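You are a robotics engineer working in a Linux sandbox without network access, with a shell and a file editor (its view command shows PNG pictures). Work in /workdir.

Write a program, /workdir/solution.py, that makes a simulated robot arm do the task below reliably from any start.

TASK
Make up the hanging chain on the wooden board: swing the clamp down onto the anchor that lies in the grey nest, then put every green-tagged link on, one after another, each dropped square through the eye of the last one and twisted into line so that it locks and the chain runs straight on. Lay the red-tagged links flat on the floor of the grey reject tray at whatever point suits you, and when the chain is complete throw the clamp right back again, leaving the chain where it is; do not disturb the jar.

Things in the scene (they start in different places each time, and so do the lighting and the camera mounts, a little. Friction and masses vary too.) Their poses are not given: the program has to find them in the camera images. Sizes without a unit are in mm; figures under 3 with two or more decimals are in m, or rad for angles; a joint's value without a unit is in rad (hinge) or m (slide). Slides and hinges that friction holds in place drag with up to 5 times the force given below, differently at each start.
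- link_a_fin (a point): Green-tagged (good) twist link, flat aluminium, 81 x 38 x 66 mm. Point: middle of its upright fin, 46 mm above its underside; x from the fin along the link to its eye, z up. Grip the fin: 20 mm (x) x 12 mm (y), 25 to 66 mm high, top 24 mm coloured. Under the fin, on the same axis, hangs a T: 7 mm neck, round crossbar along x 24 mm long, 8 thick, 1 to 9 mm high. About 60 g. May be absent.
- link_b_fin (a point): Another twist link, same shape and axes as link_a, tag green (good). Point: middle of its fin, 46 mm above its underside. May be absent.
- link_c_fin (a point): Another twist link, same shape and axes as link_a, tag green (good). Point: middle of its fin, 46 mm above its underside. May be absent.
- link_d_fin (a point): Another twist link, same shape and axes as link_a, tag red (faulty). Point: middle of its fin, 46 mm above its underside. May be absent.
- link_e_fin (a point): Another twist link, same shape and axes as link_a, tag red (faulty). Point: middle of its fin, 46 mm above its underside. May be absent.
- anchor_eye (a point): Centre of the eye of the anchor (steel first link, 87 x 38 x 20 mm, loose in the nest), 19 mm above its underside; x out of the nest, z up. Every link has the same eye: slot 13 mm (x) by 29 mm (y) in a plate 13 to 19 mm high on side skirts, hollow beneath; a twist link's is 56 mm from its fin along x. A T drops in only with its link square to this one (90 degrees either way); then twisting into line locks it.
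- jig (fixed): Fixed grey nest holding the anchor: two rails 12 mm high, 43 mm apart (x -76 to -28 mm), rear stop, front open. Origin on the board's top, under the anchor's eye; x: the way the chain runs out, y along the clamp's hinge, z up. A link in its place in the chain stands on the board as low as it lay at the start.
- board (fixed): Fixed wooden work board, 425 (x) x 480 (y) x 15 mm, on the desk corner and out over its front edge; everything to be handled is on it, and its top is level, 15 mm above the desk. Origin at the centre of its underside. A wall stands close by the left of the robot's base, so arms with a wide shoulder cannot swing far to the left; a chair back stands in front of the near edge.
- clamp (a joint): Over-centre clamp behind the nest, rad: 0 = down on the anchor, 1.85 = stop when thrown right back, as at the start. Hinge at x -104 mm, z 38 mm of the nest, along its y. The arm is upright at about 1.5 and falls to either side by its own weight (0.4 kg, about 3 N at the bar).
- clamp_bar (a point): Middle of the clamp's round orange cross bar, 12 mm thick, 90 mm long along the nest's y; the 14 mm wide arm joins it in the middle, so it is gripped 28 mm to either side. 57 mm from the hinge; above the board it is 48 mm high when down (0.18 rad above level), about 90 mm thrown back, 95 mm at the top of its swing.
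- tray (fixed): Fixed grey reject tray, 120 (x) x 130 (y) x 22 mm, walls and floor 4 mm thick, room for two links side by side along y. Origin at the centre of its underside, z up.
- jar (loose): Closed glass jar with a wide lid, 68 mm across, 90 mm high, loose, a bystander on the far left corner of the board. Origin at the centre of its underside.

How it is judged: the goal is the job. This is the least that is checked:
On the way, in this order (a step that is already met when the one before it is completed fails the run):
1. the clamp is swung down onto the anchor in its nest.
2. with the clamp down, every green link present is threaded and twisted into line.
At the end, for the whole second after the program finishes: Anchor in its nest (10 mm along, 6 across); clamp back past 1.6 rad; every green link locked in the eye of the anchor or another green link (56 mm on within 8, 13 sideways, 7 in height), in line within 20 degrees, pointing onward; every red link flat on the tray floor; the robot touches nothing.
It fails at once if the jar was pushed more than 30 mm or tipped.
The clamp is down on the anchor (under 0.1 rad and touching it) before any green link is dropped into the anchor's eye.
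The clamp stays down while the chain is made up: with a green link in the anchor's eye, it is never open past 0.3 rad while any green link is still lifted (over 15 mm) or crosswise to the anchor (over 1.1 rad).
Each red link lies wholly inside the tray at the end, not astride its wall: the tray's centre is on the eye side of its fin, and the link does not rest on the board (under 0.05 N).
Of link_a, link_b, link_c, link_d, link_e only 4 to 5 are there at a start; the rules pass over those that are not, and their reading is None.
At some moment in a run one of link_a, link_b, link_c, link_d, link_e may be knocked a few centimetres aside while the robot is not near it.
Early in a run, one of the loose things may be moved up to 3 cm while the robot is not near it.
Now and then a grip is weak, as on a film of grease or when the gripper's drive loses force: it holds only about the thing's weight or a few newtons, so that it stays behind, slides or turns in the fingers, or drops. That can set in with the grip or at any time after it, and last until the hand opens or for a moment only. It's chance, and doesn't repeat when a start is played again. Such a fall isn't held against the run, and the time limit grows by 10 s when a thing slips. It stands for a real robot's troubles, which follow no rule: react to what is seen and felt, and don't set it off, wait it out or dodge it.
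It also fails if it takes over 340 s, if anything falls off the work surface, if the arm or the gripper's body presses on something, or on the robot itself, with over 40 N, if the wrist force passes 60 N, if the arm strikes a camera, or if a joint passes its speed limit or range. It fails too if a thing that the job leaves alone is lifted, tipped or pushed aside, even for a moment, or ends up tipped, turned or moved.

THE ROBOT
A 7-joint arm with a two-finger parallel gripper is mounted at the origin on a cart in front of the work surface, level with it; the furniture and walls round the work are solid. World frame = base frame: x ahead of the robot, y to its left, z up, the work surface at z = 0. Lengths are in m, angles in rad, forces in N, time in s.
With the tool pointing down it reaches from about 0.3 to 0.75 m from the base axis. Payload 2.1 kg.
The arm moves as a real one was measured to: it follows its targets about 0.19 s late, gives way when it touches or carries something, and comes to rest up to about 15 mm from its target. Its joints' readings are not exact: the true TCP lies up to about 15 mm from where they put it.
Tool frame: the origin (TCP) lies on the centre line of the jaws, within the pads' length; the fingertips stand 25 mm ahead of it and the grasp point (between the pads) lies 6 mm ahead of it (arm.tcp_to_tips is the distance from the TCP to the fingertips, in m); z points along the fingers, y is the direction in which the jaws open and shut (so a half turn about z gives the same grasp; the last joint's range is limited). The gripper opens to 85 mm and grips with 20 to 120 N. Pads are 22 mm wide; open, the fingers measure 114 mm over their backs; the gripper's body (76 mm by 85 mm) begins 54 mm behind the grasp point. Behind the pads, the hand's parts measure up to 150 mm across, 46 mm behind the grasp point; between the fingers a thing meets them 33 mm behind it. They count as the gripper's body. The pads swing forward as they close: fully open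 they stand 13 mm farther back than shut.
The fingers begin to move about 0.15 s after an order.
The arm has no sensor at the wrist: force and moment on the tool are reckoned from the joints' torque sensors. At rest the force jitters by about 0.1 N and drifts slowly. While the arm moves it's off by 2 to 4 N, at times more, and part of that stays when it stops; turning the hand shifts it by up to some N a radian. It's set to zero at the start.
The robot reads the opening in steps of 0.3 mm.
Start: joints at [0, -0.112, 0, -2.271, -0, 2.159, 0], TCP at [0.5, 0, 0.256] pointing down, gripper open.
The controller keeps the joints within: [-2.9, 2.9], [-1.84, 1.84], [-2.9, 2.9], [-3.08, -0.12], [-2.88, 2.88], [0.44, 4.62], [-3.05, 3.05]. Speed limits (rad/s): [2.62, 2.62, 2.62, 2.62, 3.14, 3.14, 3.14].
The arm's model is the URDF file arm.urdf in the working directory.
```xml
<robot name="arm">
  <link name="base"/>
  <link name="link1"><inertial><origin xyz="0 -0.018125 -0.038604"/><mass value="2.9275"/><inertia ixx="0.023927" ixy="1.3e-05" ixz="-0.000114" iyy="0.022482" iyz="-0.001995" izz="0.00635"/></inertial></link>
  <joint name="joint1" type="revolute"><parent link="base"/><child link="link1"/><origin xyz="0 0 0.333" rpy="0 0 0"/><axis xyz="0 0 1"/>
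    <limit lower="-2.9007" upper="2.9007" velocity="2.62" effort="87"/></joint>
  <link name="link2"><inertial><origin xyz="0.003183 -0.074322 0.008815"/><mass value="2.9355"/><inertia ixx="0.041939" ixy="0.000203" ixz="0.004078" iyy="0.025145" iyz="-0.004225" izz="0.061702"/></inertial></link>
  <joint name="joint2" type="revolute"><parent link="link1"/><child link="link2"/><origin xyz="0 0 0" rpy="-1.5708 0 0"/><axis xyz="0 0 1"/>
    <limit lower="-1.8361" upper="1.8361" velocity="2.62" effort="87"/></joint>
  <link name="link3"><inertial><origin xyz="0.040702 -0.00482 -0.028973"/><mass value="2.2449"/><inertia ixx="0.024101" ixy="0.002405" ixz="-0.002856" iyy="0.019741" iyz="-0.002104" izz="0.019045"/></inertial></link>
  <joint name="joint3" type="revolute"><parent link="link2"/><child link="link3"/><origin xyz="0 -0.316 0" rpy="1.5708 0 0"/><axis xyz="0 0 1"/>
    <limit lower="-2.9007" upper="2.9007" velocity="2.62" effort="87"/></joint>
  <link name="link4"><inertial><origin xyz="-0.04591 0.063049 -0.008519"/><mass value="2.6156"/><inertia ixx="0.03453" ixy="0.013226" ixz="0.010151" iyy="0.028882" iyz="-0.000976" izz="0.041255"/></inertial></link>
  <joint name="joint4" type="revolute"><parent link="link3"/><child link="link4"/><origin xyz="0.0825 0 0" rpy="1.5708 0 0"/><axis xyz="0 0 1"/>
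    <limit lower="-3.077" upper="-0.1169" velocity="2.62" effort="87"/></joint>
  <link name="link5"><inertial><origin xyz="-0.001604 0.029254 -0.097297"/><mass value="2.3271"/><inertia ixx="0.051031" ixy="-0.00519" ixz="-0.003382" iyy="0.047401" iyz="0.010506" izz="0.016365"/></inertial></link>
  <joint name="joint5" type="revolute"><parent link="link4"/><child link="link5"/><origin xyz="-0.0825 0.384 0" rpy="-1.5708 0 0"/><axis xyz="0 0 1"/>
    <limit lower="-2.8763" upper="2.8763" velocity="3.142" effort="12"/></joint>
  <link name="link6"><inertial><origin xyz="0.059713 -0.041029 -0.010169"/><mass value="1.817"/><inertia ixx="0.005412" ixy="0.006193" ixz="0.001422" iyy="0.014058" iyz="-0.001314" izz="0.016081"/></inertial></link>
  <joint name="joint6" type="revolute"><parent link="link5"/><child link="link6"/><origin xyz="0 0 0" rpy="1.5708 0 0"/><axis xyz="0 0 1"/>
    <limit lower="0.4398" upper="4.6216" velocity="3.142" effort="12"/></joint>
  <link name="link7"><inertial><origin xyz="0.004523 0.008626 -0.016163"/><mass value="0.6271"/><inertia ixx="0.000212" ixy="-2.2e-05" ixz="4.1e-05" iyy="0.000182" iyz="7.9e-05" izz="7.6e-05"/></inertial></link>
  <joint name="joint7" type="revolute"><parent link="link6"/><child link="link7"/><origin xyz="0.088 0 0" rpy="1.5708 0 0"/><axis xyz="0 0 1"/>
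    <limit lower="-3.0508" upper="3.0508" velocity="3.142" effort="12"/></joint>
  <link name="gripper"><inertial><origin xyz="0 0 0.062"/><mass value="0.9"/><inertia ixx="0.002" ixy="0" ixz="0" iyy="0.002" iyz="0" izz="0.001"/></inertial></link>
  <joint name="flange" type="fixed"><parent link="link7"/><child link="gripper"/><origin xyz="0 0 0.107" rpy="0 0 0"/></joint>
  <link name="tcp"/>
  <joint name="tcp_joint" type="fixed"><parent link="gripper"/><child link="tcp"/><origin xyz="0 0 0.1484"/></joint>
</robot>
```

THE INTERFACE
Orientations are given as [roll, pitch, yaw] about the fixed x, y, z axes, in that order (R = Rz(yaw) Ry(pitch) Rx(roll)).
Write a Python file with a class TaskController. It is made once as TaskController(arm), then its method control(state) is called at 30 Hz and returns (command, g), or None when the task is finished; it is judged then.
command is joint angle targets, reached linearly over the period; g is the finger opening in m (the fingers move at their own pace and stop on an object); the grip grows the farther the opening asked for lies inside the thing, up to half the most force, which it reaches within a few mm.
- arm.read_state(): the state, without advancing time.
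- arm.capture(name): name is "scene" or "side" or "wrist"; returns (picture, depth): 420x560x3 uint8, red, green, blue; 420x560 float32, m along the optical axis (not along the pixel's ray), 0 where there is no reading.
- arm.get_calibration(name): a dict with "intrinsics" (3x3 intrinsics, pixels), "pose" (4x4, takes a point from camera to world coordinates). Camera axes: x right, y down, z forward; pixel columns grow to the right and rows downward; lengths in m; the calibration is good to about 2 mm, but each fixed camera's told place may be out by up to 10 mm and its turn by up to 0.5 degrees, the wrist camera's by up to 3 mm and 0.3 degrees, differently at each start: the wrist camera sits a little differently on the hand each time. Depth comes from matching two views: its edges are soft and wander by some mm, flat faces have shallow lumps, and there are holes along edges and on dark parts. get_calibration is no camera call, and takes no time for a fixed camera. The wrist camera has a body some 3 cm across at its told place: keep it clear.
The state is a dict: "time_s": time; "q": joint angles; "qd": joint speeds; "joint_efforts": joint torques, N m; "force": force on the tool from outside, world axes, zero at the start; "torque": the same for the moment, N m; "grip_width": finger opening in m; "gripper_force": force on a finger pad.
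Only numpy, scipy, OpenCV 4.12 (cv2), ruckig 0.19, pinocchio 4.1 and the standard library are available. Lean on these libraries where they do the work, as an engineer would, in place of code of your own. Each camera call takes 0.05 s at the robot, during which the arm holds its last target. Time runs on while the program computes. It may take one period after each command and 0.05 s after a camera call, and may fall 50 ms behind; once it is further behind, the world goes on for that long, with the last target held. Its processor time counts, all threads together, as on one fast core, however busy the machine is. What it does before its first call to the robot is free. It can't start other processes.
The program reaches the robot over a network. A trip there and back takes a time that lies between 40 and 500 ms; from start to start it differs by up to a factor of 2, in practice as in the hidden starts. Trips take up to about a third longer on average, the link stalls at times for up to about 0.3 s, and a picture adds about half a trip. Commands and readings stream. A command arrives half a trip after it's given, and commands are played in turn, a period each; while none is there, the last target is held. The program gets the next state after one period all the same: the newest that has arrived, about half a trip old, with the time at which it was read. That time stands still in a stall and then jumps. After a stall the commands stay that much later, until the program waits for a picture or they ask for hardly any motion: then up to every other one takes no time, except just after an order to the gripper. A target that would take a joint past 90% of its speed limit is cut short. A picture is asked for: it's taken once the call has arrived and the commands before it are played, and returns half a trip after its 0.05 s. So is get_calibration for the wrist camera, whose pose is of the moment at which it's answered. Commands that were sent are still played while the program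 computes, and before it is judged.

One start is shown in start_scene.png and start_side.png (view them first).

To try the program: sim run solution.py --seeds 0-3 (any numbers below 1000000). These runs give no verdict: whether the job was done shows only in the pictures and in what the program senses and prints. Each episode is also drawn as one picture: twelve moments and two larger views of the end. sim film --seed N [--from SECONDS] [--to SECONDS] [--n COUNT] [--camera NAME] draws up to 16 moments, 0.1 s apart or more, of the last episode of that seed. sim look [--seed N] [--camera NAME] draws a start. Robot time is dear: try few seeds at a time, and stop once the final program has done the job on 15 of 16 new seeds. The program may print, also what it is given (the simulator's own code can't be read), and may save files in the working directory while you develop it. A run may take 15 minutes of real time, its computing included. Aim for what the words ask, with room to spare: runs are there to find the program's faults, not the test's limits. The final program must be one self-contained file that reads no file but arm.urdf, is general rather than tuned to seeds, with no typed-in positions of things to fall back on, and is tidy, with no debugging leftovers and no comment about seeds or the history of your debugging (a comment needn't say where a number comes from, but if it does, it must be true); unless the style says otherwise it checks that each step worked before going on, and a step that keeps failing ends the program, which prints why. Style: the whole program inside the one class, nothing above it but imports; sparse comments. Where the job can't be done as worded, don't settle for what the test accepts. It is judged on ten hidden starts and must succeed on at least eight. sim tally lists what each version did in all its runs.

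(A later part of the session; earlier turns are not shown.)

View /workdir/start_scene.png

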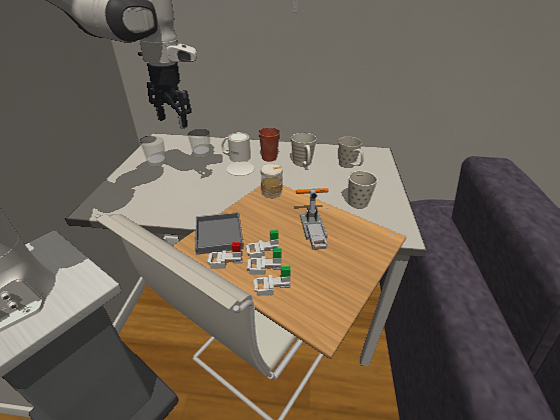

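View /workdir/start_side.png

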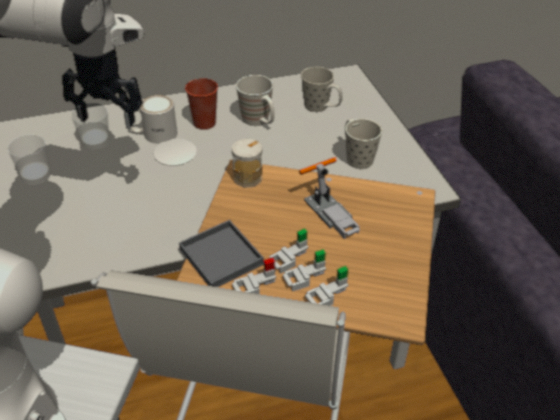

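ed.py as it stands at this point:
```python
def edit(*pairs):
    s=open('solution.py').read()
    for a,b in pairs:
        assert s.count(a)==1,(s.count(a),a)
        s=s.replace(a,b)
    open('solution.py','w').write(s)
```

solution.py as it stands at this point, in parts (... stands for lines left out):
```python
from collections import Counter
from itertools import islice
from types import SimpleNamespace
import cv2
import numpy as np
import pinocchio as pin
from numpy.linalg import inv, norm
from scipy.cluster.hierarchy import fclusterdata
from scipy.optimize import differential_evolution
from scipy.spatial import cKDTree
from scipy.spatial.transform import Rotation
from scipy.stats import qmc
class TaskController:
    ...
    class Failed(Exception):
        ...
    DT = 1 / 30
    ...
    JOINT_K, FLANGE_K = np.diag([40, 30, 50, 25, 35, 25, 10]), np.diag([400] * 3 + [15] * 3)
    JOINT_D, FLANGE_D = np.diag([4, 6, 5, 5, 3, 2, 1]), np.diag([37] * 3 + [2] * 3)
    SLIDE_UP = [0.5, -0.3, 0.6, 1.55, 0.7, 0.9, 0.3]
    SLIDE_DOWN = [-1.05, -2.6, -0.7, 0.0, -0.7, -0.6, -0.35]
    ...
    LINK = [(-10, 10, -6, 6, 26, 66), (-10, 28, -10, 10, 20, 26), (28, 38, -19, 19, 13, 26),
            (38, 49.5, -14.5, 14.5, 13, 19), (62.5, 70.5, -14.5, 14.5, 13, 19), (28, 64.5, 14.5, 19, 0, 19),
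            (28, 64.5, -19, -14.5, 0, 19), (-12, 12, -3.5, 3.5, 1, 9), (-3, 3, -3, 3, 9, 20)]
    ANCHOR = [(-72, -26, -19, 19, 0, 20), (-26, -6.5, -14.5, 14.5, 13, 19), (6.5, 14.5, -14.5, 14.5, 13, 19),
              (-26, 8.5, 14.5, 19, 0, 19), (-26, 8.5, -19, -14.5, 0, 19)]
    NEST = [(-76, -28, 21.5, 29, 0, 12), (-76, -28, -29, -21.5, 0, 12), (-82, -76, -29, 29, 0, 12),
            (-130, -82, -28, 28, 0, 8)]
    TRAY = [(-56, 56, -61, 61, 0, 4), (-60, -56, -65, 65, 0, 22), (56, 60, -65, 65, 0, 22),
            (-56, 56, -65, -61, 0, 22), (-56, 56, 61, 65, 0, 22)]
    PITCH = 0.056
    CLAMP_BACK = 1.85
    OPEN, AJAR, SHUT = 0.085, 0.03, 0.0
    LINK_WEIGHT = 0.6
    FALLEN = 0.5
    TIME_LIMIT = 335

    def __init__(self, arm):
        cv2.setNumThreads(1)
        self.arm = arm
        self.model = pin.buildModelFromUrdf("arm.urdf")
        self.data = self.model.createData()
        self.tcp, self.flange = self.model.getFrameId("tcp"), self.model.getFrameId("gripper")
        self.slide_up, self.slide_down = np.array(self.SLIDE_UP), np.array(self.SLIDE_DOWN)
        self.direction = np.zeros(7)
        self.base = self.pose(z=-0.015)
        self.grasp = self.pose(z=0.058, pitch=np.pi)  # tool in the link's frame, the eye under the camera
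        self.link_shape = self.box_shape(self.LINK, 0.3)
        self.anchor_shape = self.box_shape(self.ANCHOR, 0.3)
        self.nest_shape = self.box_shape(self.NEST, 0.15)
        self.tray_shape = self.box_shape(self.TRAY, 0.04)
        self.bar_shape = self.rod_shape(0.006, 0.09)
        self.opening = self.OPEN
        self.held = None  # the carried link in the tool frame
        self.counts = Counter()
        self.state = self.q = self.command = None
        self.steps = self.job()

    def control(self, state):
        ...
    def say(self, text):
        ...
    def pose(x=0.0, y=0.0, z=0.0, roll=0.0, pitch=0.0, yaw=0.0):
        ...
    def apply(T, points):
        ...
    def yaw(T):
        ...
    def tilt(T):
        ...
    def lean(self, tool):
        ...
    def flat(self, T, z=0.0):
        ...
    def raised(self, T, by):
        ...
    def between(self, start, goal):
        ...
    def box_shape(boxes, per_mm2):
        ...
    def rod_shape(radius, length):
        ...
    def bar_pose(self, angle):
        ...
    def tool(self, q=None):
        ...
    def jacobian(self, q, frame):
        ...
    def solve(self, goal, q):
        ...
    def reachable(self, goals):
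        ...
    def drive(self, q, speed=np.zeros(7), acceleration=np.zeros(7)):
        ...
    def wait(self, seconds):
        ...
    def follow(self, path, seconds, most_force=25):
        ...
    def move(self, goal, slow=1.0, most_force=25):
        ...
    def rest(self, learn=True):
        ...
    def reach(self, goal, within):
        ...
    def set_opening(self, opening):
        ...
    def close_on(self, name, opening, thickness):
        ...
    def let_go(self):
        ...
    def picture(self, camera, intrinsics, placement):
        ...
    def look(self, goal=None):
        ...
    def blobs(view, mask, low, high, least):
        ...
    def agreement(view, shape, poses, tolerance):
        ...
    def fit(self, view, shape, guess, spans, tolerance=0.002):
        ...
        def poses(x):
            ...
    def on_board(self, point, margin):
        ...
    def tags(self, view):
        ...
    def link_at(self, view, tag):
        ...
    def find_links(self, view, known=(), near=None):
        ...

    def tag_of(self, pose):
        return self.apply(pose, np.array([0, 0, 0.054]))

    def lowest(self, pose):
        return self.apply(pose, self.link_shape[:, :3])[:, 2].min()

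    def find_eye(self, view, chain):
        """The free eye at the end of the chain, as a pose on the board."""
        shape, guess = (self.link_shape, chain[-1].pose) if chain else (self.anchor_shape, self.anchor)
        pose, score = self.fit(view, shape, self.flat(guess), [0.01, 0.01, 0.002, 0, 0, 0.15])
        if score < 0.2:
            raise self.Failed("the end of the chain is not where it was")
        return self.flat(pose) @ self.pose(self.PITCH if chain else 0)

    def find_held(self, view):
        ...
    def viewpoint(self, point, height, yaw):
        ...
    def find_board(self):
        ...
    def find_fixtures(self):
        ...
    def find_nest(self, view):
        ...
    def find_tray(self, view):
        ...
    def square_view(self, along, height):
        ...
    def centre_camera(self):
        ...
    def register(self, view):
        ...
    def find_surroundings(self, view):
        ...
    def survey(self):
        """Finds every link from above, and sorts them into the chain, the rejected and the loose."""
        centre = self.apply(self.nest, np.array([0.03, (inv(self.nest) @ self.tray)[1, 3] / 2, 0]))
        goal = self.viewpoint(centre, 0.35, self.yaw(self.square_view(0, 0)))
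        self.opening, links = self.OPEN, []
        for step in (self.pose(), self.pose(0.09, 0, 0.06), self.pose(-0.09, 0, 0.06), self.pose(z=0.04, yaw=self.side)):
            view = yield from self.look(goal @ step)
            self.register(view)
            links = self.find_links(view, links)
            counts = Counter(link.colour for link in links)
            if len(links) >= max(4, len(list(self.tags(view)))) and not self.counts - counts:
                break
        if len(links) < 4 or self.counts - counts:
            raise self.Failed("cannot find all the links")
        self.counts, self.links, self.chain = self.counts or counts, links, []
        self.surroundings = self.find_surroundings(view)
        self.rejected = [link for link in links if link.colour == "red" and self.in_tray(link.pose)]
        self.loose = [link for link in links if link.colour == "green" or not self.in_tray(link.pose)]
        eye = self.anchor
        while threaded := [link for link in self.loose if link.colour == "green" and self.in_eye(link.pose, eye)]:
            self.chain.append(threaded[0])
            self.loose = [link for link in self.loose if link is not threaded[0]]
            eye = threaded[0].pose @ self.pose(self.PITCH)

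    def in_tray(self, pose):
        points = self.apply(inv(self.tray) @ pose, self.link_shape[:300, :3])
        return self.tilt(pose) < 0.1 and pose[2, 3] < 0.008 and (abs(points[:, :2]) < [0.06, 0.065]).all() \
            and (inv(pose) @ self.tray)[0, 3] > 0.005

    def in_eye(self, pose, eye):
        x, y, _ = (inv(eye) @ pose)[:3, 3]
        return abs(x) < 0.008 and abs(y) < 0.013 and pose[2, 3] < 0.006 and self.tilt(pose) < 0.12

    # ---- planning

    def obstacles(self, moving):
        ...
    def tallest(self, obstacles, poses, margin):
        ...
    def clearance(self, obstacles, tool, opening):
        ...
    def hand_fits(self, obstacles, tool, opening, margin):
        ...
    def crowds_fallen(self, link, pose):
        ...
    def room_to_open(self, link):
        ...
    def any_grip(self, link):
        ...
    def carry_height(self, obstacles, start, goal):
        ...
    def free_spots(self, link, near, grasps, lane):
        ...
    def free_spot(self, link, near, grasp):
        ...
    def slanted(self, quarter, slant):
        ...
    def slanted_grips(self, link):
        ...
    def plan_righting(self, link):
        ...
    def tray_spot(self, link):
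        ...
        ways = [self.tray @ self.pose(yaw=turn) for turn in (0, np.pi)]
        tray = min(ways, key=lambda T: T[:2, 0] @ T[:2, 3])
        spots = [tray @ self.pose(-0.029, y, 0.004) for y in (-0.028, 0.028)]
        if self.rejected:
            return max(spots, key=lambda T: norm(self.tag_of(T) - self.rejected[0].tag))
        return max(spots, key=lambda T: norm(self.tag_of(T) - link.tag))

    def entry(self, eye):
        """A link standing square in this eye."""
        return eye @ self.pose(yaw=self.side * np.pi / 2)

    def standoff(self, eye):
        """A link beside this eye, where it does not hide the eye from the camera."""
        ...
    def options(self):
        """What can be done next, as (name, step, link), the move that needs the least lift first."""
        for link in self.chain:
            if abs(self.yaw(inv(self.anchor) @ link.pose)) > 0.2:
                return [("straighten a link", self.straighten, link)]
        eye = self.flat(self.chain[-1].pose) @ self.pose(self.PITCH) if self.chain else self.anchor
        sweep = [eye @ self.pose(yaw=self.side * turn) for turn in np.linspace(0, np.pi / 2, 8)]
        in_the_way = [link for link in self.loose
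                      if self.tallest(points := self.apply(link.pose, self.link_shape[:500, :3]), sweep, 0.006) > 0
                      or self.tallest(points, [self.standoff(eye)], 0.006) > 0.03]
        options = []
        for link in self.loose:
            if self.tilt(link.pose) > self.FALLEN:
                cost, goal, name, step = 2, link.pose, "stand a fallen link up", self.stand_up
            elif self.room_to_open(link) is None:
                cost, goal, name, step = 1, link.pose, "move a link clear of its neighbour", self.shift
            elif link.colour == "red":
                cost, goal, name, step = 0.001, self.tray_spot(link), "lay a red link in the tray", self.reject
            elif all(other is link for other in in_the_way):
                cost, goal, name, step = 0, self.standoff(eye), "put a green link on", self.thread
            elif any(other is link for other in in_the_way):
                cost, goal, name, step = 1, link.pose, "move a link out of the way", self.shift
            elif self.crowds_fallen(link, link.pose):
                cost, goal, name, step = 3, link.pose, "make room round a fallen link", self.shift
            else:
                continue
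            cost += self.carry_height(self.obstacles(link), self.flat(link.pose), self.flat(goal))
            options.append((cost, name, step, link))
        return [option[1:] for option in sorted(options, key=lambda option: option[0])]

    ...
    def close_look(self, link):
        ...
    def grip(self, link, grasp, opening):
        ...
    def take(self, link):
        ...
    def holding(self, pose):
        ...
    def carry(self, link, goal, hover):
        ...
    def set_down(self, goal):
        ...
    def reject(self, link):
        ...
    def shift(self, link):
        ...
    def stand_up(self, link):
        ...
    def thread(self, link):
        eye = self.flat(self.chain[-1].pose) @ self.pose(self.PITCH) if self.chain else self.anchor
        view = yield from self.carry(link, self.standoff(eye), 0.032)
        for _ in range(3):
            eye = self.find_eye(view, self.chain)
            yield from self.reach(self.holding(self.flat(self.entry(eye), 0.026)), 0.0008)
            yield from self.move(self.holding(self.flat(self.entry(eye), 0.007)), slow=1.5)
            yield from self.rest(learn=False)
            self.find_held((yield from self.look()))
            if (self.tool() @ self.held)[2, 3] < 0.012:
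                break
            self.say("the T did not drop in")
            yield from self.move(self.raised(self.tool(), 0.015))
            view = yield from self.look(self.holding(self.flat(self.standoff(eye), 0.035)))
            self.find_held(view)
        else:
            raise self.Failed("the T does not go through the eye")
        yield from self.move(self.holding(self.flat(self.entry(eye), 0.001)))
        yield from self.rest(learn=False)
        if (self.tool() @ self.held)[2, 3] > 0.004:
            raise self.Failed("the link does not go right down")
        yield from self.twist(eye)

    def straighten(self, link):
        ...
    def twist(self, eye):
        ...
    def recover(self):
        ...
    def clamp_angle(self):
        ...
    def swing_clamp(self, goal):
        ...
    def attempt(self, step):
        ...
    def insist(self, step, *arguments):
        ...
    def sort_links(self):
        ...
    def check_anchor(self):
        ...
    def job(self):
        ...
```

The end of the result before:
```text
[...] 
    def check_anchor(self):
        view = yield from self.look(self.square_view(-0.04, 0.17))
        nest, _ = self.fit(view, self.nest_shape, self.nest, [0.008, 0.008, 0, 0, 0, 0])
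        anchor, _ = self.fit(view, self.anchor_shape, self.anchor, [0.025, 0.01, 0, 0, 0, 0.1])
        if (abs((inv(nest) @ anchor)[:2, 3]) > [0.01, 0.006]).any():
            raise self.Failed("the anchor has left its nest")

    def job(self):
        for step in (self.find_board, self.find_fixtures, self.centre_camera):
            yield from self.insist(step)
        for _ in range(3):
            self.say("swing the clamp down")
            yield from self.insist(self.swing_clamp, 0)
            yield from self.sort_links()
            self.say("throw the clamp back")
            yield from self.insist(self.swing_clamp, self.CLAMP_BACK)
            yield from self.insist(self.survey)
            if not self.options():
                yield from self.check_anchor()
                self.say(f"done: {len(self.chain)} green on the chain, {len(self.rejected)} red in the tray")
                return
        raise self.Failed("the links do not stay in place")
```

```bash
cd /workdir; python3 - <<'E'
from ed import edit
edit(('''        self.loose = [link for link in links if link.colour == "green" or not self.in_tray(link.pose)]
''','''        if len(self.rejected) < counts["red"] and any(self.fills_tray(link) for link in self.rejected):
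            self.rejected = []
        self.loose = [link for link in links if all(link is not other for other in self.rejected)]
'''),
('''    def in_eye(''','''    def fills_tray(self, link):
        """Whether a link in the tray lies so that there is no room beside it."""
        return self.tallest(self.apply(link.pose, self.link_shape[:500, :3]), [self.tray_spot(link)], 0.004) > 0

    def in_eye('''),
('''        self.state = self.q = self.command = None
''','''        self.links, self.chain, self.rejected, self.loose = [], [], [], []
        self.state = self.q = self.command = self.stiffness = self.load = self.lag = self.carried = None
        self.intrinsics = self.mount = None  # of the wrist camera
        self.board = self.nest = self.anchor = self.tray = self.side = self.surroundings = None
'''),
("from above, and sorts","from above, and sorts"),
("    def find_eye(self, view, chain):","    def find_eye(self, view):"),
("(self.link_shape, chain[-1].pose) if chain else","(self.link_shape, self.chain[-1].pose) if self.chain else"),
("self.PITCH if chain else","self.PITCH if self.chain else"),
("self.find_eye(view, self.chain)","self.find_eye(view)"),
('''        eye = self.flat(self.chain[-1].pose) @ self.pose(self.PITCH) if self.chain else self.anchor
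        view = yield from self.carry(link, self.standoff(eye), 0.032)''','''        view = yield from self.carry(link, self.standoff(self.last_eye()), 0.032)'''),
('''        eye = self.flat(self.chain[-1].pose) @ self.pose(self.PITCH) if self.chain else self.anchor
''','''        eye = self.last_eye()
'''),
('''    def entry(''','''    def last_eye(self):
        return self.flat(self.chain[-1].pose) @ self.pose(self.PITCH) if self.chain else self.anchor

    def entry('''),
("    LINK_WEIGHT = 0.6\n    FALLEN = 0.5\n","    LINK_WEIGHT = 0.6\n    FALLEN = 0.5  # tilt beyond which a link has to be stood up\n"),
)
E
python3 mkdev.py; python3 -c "import solution; solution.TaskController(None)"; rm -f d/run_*.pkl; sim run solution.py --seeds 100-107 | tee f1.txt
```

```text
seed 100: ran (133.07 s, 2.19 s of it while the program computed)
  peaks (forces smoothed over 0.04 s; joint_speed as a share of its limit): {'wrist_N': 11.53, 'joint_speed': 0.48}
  printed:
    [  8.8 s] swing the clamp down
    [ 24.0 s] put a green link on
    [ 31.2 s] the link slipped out of the fingers
    [ 35.2 s] put a green link on
    [ 57.0 s] lay a red link in the tray
    [ 72.9 s] put a green link on
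    [ 94.8 s] lay a red link in the tray
    [112.2 s] throw the clamp back
    [131.4 s] done: 2 green on the chain, 2 red in the tray
seed 101: ran (149.26 s, 3.07 s of it while the program computed)
  peaks (forces smoothed over 0.04 s; joint_speed as a share of its limit): {'wrist_N': 13.76, 'joint_speed': 0.51}
  printed:
    [  9.4 s] swing the clamp down
    [ 25.0 s] put a green link on
    [ 47.1 s] lay a red link in the tray
    [ 63.5 s] put a green link on
    [ 86.7 s] put a green link on
    [110.7 s] lay a red link in the tray
    [127.7 s] throw the clamp back
    [147.5 s] done: 3 green on the chain, 2 red in the tray
seed 102: ran (135.2 s, 2.99 s of it while the program computed)
  peaks (forces smoothed over 0.04 s; joint_speed as a share of its limit): {'wrist_N': 15.08, 'joint_speed': 0.49}
  printed:
    [  8.8 s] swing the clamp down
    [ 24.1 s] put a green link on
    [ 44.9 s] put a green link on
    [ 54.7 s] the link slid or turned in the fingers
    [ 61.1 s] put a green link on
    [ 82.2 s] lay a red link in the tray
    [ 98.0 s] lay a red link in the tray
    [114.0 s] throw the clamp back
    [133.5 s] done: 2 green on the chain, 2 red in the tray
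seed 103: ran (128.96 s, 1.86 s of it while the program computed)
  peaks (forces smoothed over 0.04 s; joint_speed as a share of its limit): {'wrist_N': 14.12, 'joint_speed': 0.47}
  printed:
    [  9.8 s] swing the clamp down
    [ 25.7 s] put a green link on
    [ 48.3 s] lay a red link in the tray
    [ 65.8 s] put a green link on
    [ 89.3 s] lay a red link in the tray
    [106.8 s] throw the clamp back
    [127.1 s] done: 2 green on the chain, 2 red in the tray
seed 104: ran (159.29 s, 3.17 s of it while the program computed)
  peaks (forces smoothed over 0.04 s; joint_speed as a share of its limit): {'wrist_N': 12.75, 'joint_speed': 0.49}
  printed:
    [  9.8 s] swing the clamp down
    [ 26.4 s] put a green link on
    [ 49.7 s] put a green link on
    [ 73.4 s] lay a red link in the tray
    [ 91.7 s] put a green link on
    [117.3 s] lay a red link in the tray
    [135.4 s] throw the clamp back
    [157.4 s] done: 3 green on the chain, 2 red in the tray
seed 105: ran (122.8 s, 2.19 s of it while the program computed)
  peaks (forces smoothed over 0.04 s; joint_speed as a share of its limit): {'wrist_N': 12.82, 'joint_speed': 0.49}
  printed:
    [  9.1 s] swing the clamp down
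    [ 24.6 s] lay a red link in the tray
    [ 41.0 s] put a green link on
    [ 62.9 s] lay a red link in the tray
    [ 79.2 s] put a green link on
    [101.4 s] throw the clamp back
    [121.0 s] done: 2 green on the chain, 2 red in the tray
seed 106: ran (145.92 s, 2.92 s of it while the program computed)
  peaks (forces smoothed over 0.04 s; joint_speed as a share of its limit): {'wrist_N': 13.54, 'joint_speed': 0.49}
  printed:
    [  9.0 s] swing the clamp down
    [ 24.5 s] put a green link on
    [ 46.3 s] lay a red link in the tray
    [ 62.5 s] put a green link on
    [ 84.1 s] put a green link on
    [107.1 s] lay a red link in the tray
    [124.4 s] throw the clamp back
    [144.2 s] done: 3 green on the chain, 2 red in the tray
seed 107: ran (152.36 s, 2.92 s of it while the program computed)
  peaks (forces smoothed over 0.04 s; joint_speed as a share of its limit): {'wrist_N': 12.44, 'joint_speed': 0.49}
  printed:
    [  9.5 s] swing the clamp down
    [ 25.4 s] put a green link on
    [ 49.1 s] lay a red link in the tray
    [ 66.4 s] put a green link on
    [ 89.1 s] lay a red link in the tray
    [106.8 s] put a green link on
    [129.9 s] throw the clamp back
    [150.5 s] done: 3 green on the chain, 2 red in the tray
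seed 100 drawn, picture: /workdir/pics/film_46_100.png
seed 101 drawn, picture: /workdir/pics/film_46_101.png
seed 102 drawn, picture: /workdir/pics/film_46_102.png
seed 103 drawn, picture: /workdir/pics/film_46_103.png
seed 104 drawn, picture: /workdir/pics/film_46_104.png
seed 105 drawn, picture: /workdir/pics/film_46_105.png
seed 106 drawn, picture: /workdir/pics/film_46_106.png
seed 107 drawn, picture: /workdir/pics/film_46_107.png
8 run
```

```bash
cd /workdir; sim run solution.py --seeds 108-115 > f2.txt; grep -v -e "put a green link on$" -e "in the tray$" -e "clamp down" -e "clamp back" f2.txt; grep done: f2.txt; python3 - <<'E'
import cv2,glob,numpy as np
for k,r in enumerate((range(100,108),range(108,116))):
    im=[]
    for s in r:
        x=cv2.imread(glob.glob('pics/film_*_%d.png'%s)[0])[675:];x=np.hstack([x[60:360,:600],x[110:410,740:1100]]).copy();cv2.putText(x,str(s),(5,25),0,.8,(255,255,0),2);im.append(x)
    cv2.imwrite('pics/end%d.png'%k,np.vstack([np.hstack(im[i:i+2]) for i in range(0,8,2)]))
E
```

View /workdir/pics/end0.png

View /workdir/pics/end1.png

```text
seed 108: ran (146.5 s, 2.3 s of it while the program computed)
  peaks (forces smoothed over 0.04 s; joint_speed as a share of its limit): {'wrist_N': 13.39, 'joint_speed': 0.49}
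  printed:
seed 109: ran (152.76 s, 3.07 s of it while the program computed)
  peaks (forces smoothed over 0.04 s; joint_speed as a share of its limit): {'wrist_N': 13.73, 'joint_speed': 0.49}
  printed:
seed 110: ran (120.25 s, 1.84 s of it while the program computed)
  peaks (forces smoothed over 0.04 s; joint_speed as a share of its limit): {'wrist_N': 12.97, 'joint_speed': 0.49}
  printed:
seed 111: ran (125.48 s, 1.94 s of it while the program computed)
  peaks (forces smoothed over 0.04 s; joint_speed as a share of its limit): {'wrist_N': 14.36, 'joint_speed': 0.51}
  printed:
seed 112: ran (147.79 s, 2.62 s of it while the program computed)
  peaks (forces smoothed over 0.04 s; joint_speed as a share of its limit): {'wrist_N': 13.01, 'joint_speed': 0.46}
  printed:
    [ 38.1 s] the link slid or turned in the fingers
seed 113: ran (124.1 s, 2.12 s of it while the program computed)
  peaks (forces smoothed over 0.04 s; joint_speed as a share of its limit): {'wrist_N': 14.32, 'joint_speed': 0.51}
  printed:
seed 114: ran (153.12 s, 2.92 s of it while the program computed)
  peaks (forces smoothed over 0.04 s; joint_speed as a share of its limit): {'wrist_N': 14.27, 'joint_speed': 0.51}
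  printed:
seed 115: ran (146.81 s, 3.08 s of it while the program computed)
  peaks (forces smoothed over 0.04 s; joint_speed as a share of its limit): {'wrist_N': 14.93, 'joint_speed': 0.5}
  printed:
seed 108 drawn, picture: /workdir/pics/film_54_108.png
seed 109 drawn, picture: /workdir/pics/film_54_109.png
seed 110 drawn, picture: /workdir/pics/film_54_110.png
seed 111 drawn, picture: /workdir/pics/film_54_111.png
seed 112 drawn, picture: /workdir/pics/film_54_112.png
seed 113 drawn, picture: /workdir/pics/film_54_113.png
seed 114 drawn, picture: /workdir/pics/film_54_114.png
seed 115 drawn, picture: /workdir/pics/film_54_115.png
8 run
    [144.7 s] done: 3 green on the chain, 2 red in the tray
    [150.9 s] done: 3 green on the chain, 2 red in the tray
    [118.5 s] done: 2 green on the chain, 2 red in the tray
    [123.8 s] done: 3 green on the chain, 1 red in the tray
    [146.0 s] done: 2 green on the chain, 2 red in the tray
    [122.5 s] done: 3 green on the chain, 1 red in the tray
    [151.3 s] done: 3 green on the chain, 2 red in the tray
    [145.1 s] done: 3 green on the chain, 2 red in the tray
```

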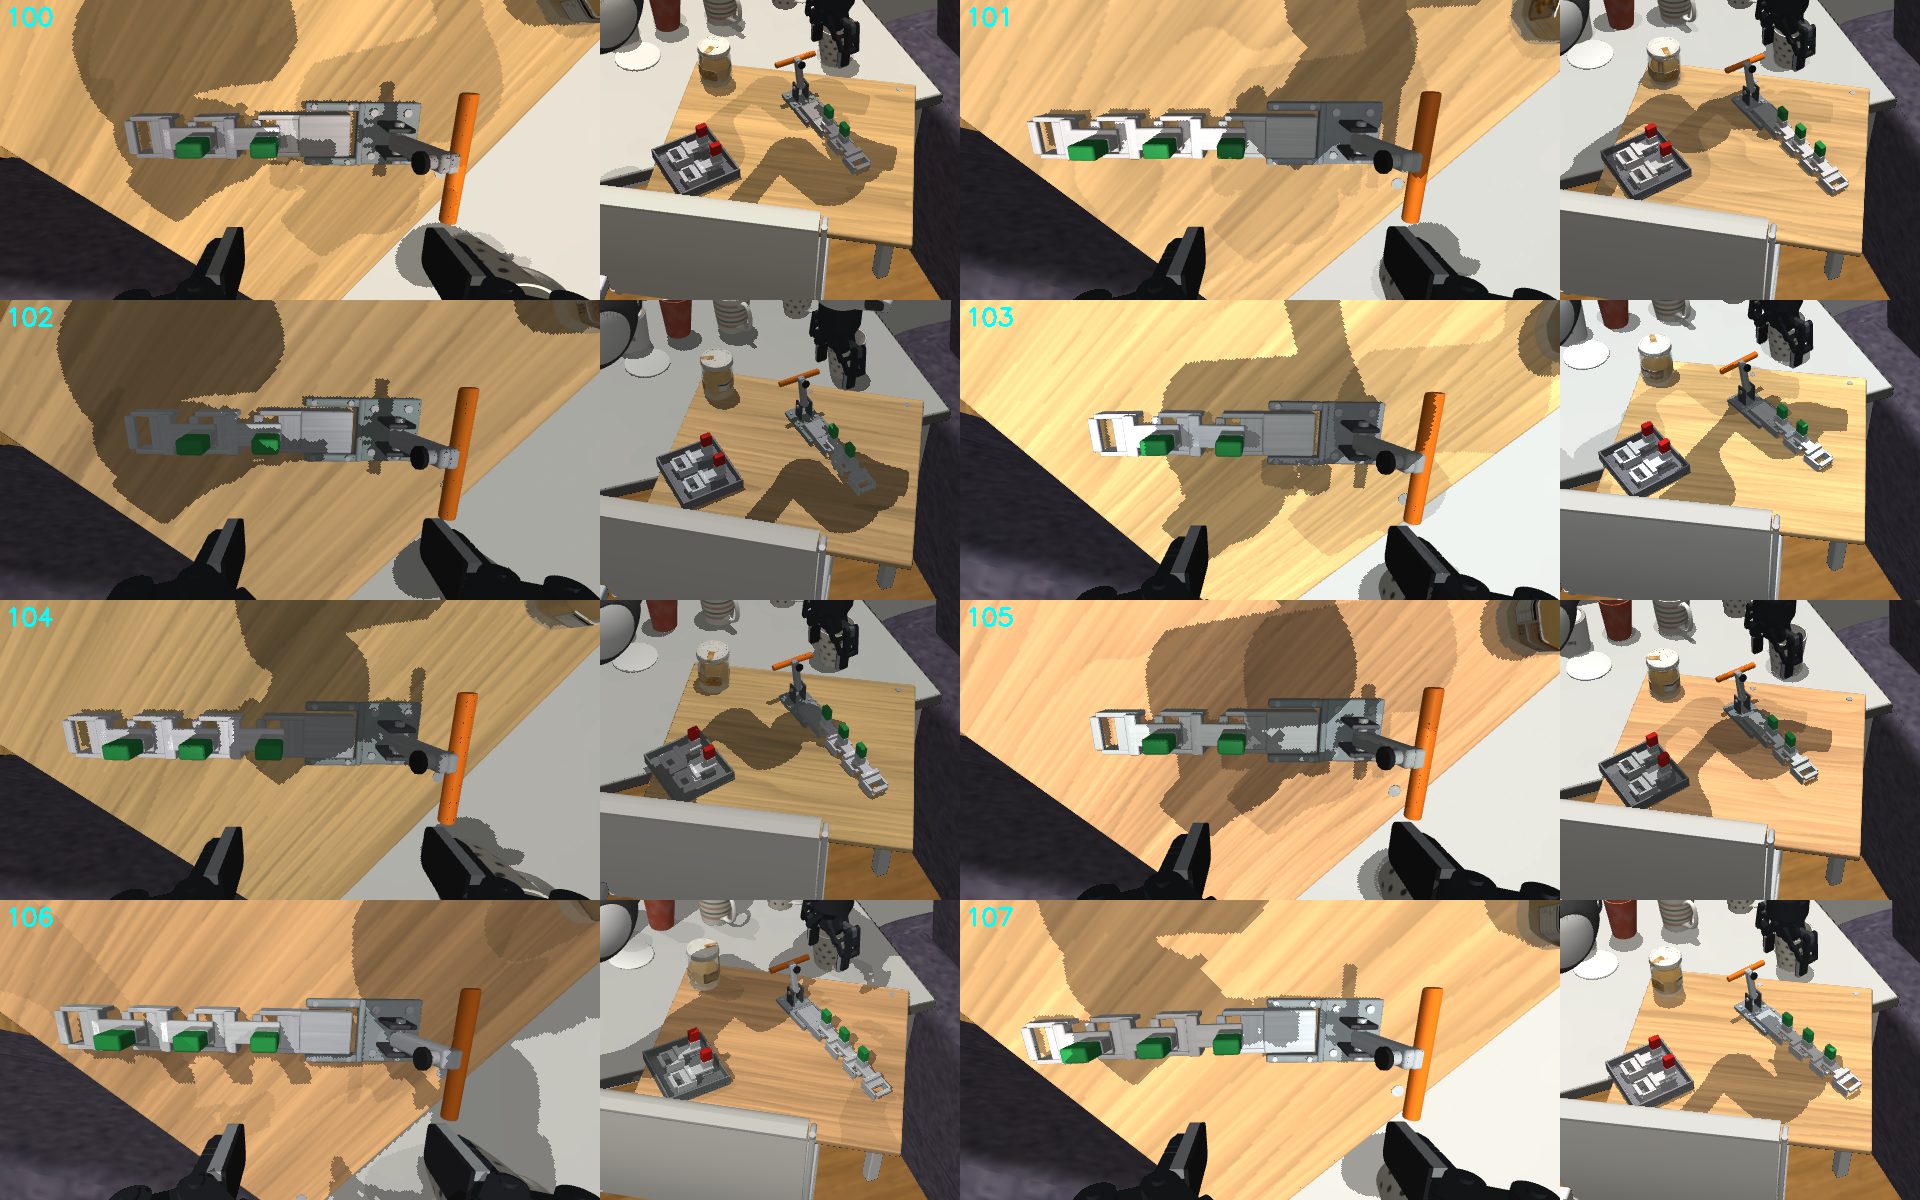

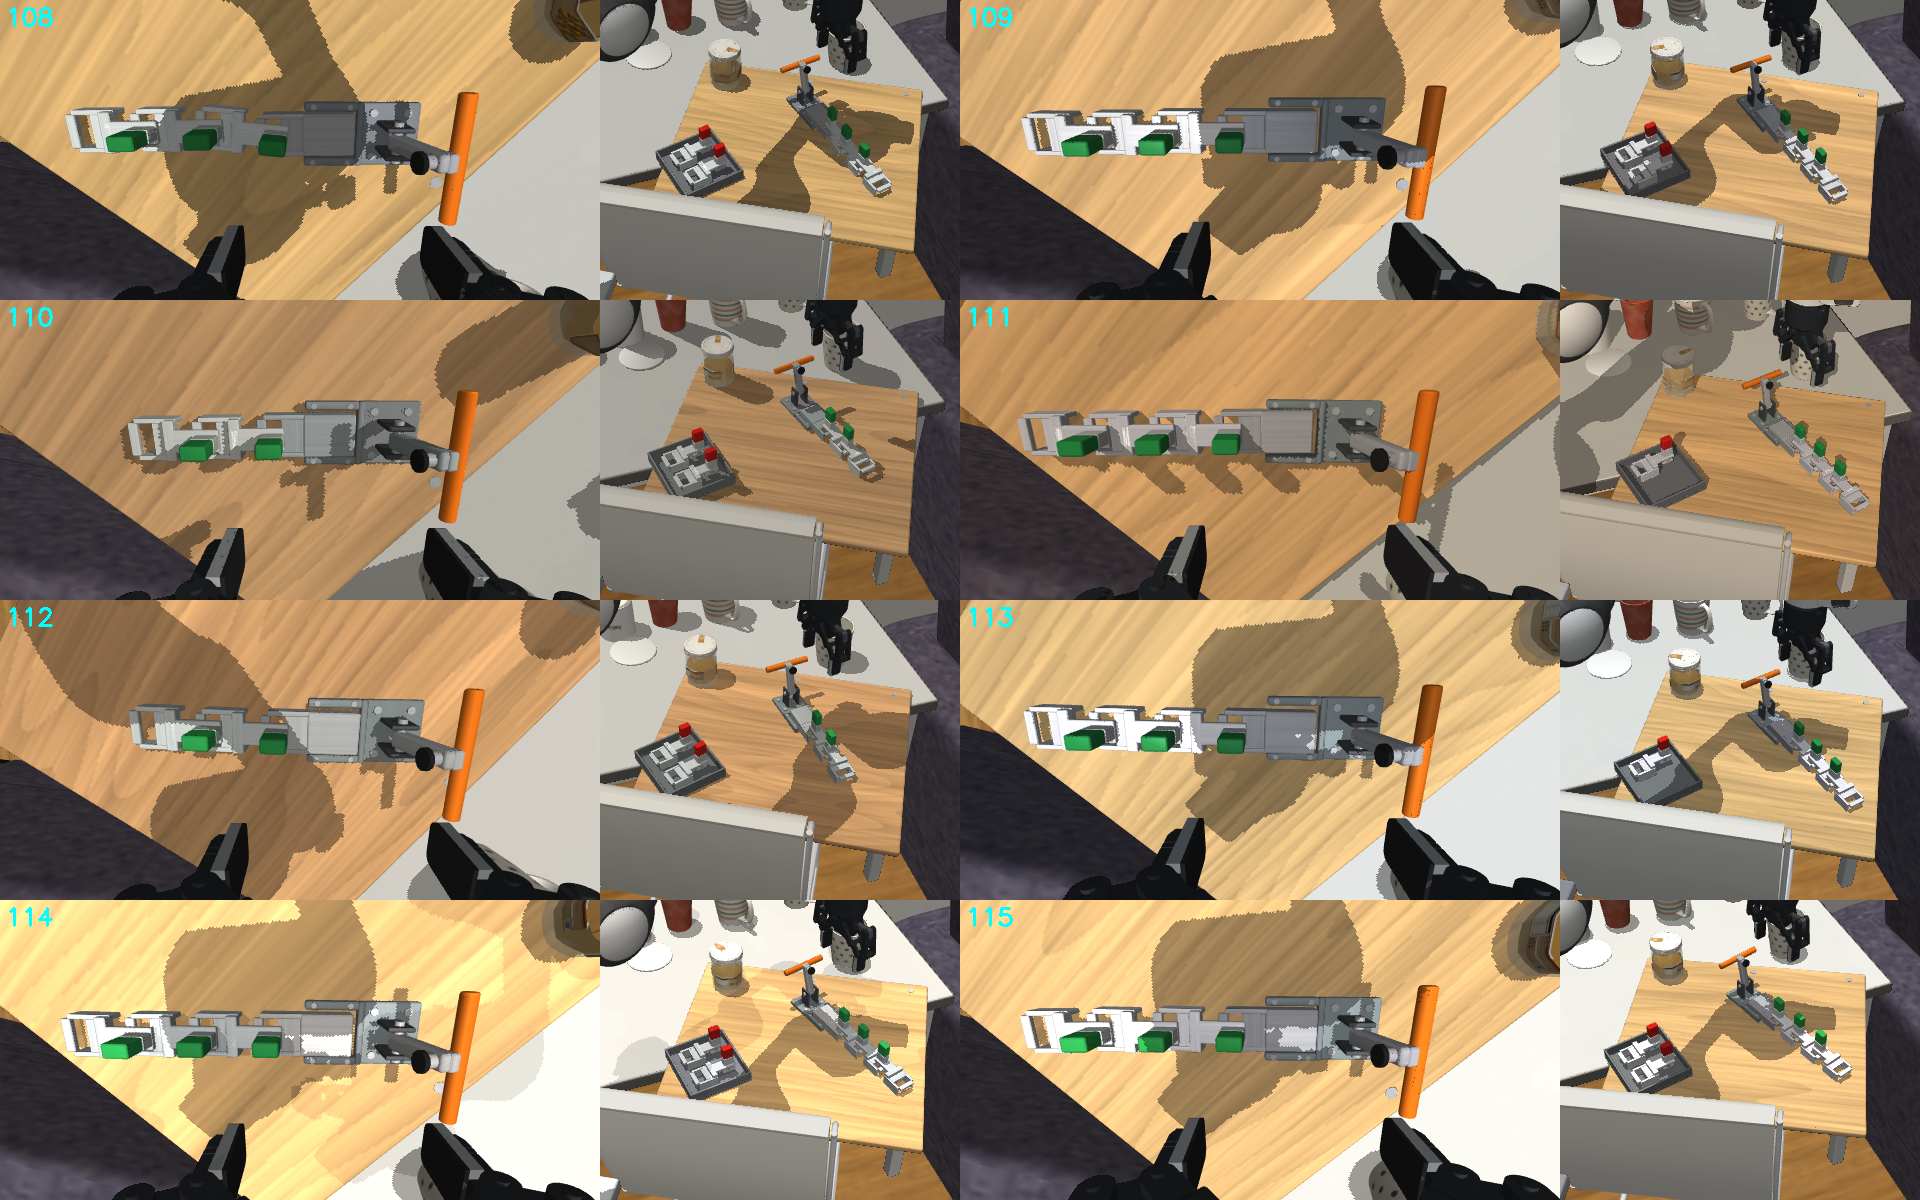

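```bash
cd /workdir; sim tally | tail -20; grep -n "#" solution.py; sed -n 1,16p solution.py; grep -n "open(\|pickle\|print(" solution.py; mkdir -p dev; mv probe*.py top.py an.py idn*.py dims.py off*.py col.py show.py ed.py mkdev.py dev.py inj.py tip.py o?.txt f?.txt d dev/; ls
```

```text
version 1, probe.py: 6 runs, on seeds 0-5; peak wrist force 0 N, highest fall 0 mm, largest shift of a thing to be left alone 0 mm
version 2, probe2.py: 1 runs, on seeds 0; peak wrist force 1 N, highest fall 0 mm, largest shift of a thing to be left alone 0 mm
version 3, dev.py: 1 runs, on seeds 0; peak wrist force 0 N, highest fall 0 mm, largest shift of a thing to be left alone 0 mm
version 4, dev.py: 1 runs, on seeds 0; peak wrist force 12 N, highest fall 0 mm, largest shift of a thing to be left alone 0 mm
version 5, dev.py: 8 runs, on seeds 1-8; peak wrist force 16 N, highest fall 2 mm, largest shift of a thing to be left alone 0 mm
version 6, dev.py: 1 runs, on seeds 7; peak wrist force 12 N, highest fall 0 mm, largest shift of a thing to be left alone 0 mm
version 7, inj.py: 4 runs, on seeds 8-11; peak wrist force 15 N, highest fall 28 mm, largest shift of a thing to be left alone 0 mm
version 8, tip.py: 4 runs, on seeds 11-14; peak wrist force 16 N, highest fall 10 mm, largest shift of a thing to be left alone 0 mm
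version 9, tip.py: 4 runs, on seeds 11-14; peak wrist force 15 N, highest fall 4 mm, largest shift of a thing to be left alone 0 mm
version 10, tip.py: 4 runs, on seeds 11-14; peak wrist force 8 N, highest fall 0 mm, largest shift of a thing to be left alone 0 mm
version 11, tip.py: 4 runs, on seeds 11-14; peak wrist force 8 N, highest fall 8 mm, largest shift of a thing to be left alone 0 mm
version 12, solution.py as it stands: 16 runs, on seeds 100-115; peak wrist force 15 N, highest fall 5 mm, largest shift of a thing to be left alone 0 mm
26:    # Arm model: springs and dampers in the joints and at the flange, and the torques at which the joints slide.
32:    # Shapes as boxes (x0, x1, y0, y1, z0, z1) in mm.
46:    FALLEN = 0.5  # tilt beyond which a link has to be stood up
58:        self.grasp = self.pose(z=0.058, pitch=np.pi)  # tool in the link's frame, the eye under the camera
65:        self.held = None  # the carried link in the tool frame
69:        self.intrinsics = self.mount = None  # of the wrist camera
91:    # ---- geometry
156:    # ---- motion
286:    # ---- vision
377:                # Neighbouring tags may overlap in the picture, but their tops stay apart.
452:    # ---- finding things
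487:        # Links are put on from the side of the chain that the tray is on.
591:    # ---- planning
684:                # Let go within 0.3 rad of upright, a link settles onto its skirts by itself.
750:    # ---- handling
793:        # The fin is midway between the jaws, so a sideways offset is the camera's.
925:        # The bar drags between the pads and the arm gives way, so it is pressed home at the end.
935:    # ---- the job
from collections import Counter
from itertools import islice
from types import SimpleNamespace

import cv2
import numpy as np
import pinocchio as pin
from numpy.linalg import inv, norm
from scipy.cluster.hierarchy import fclusterdata
from scipy.optimize import differential_evolution
from scipy.spatial import cKDTree
from scipy.spatial.transform import Rotation
from scipy.stats import qmc


class TaskController:
89:        print(f"[{self.state['time_s']:5.1f} s] {text}")
623:    def room_to_open(self, link):
734:            elif self.room_to_open(link) is None:
781:        yield from self.grip(link, self.grasp, self.room_to_open(link) or 0.019)
arm.urdf
dev
pics
solution.py
start_scene.png
start_side.png
```

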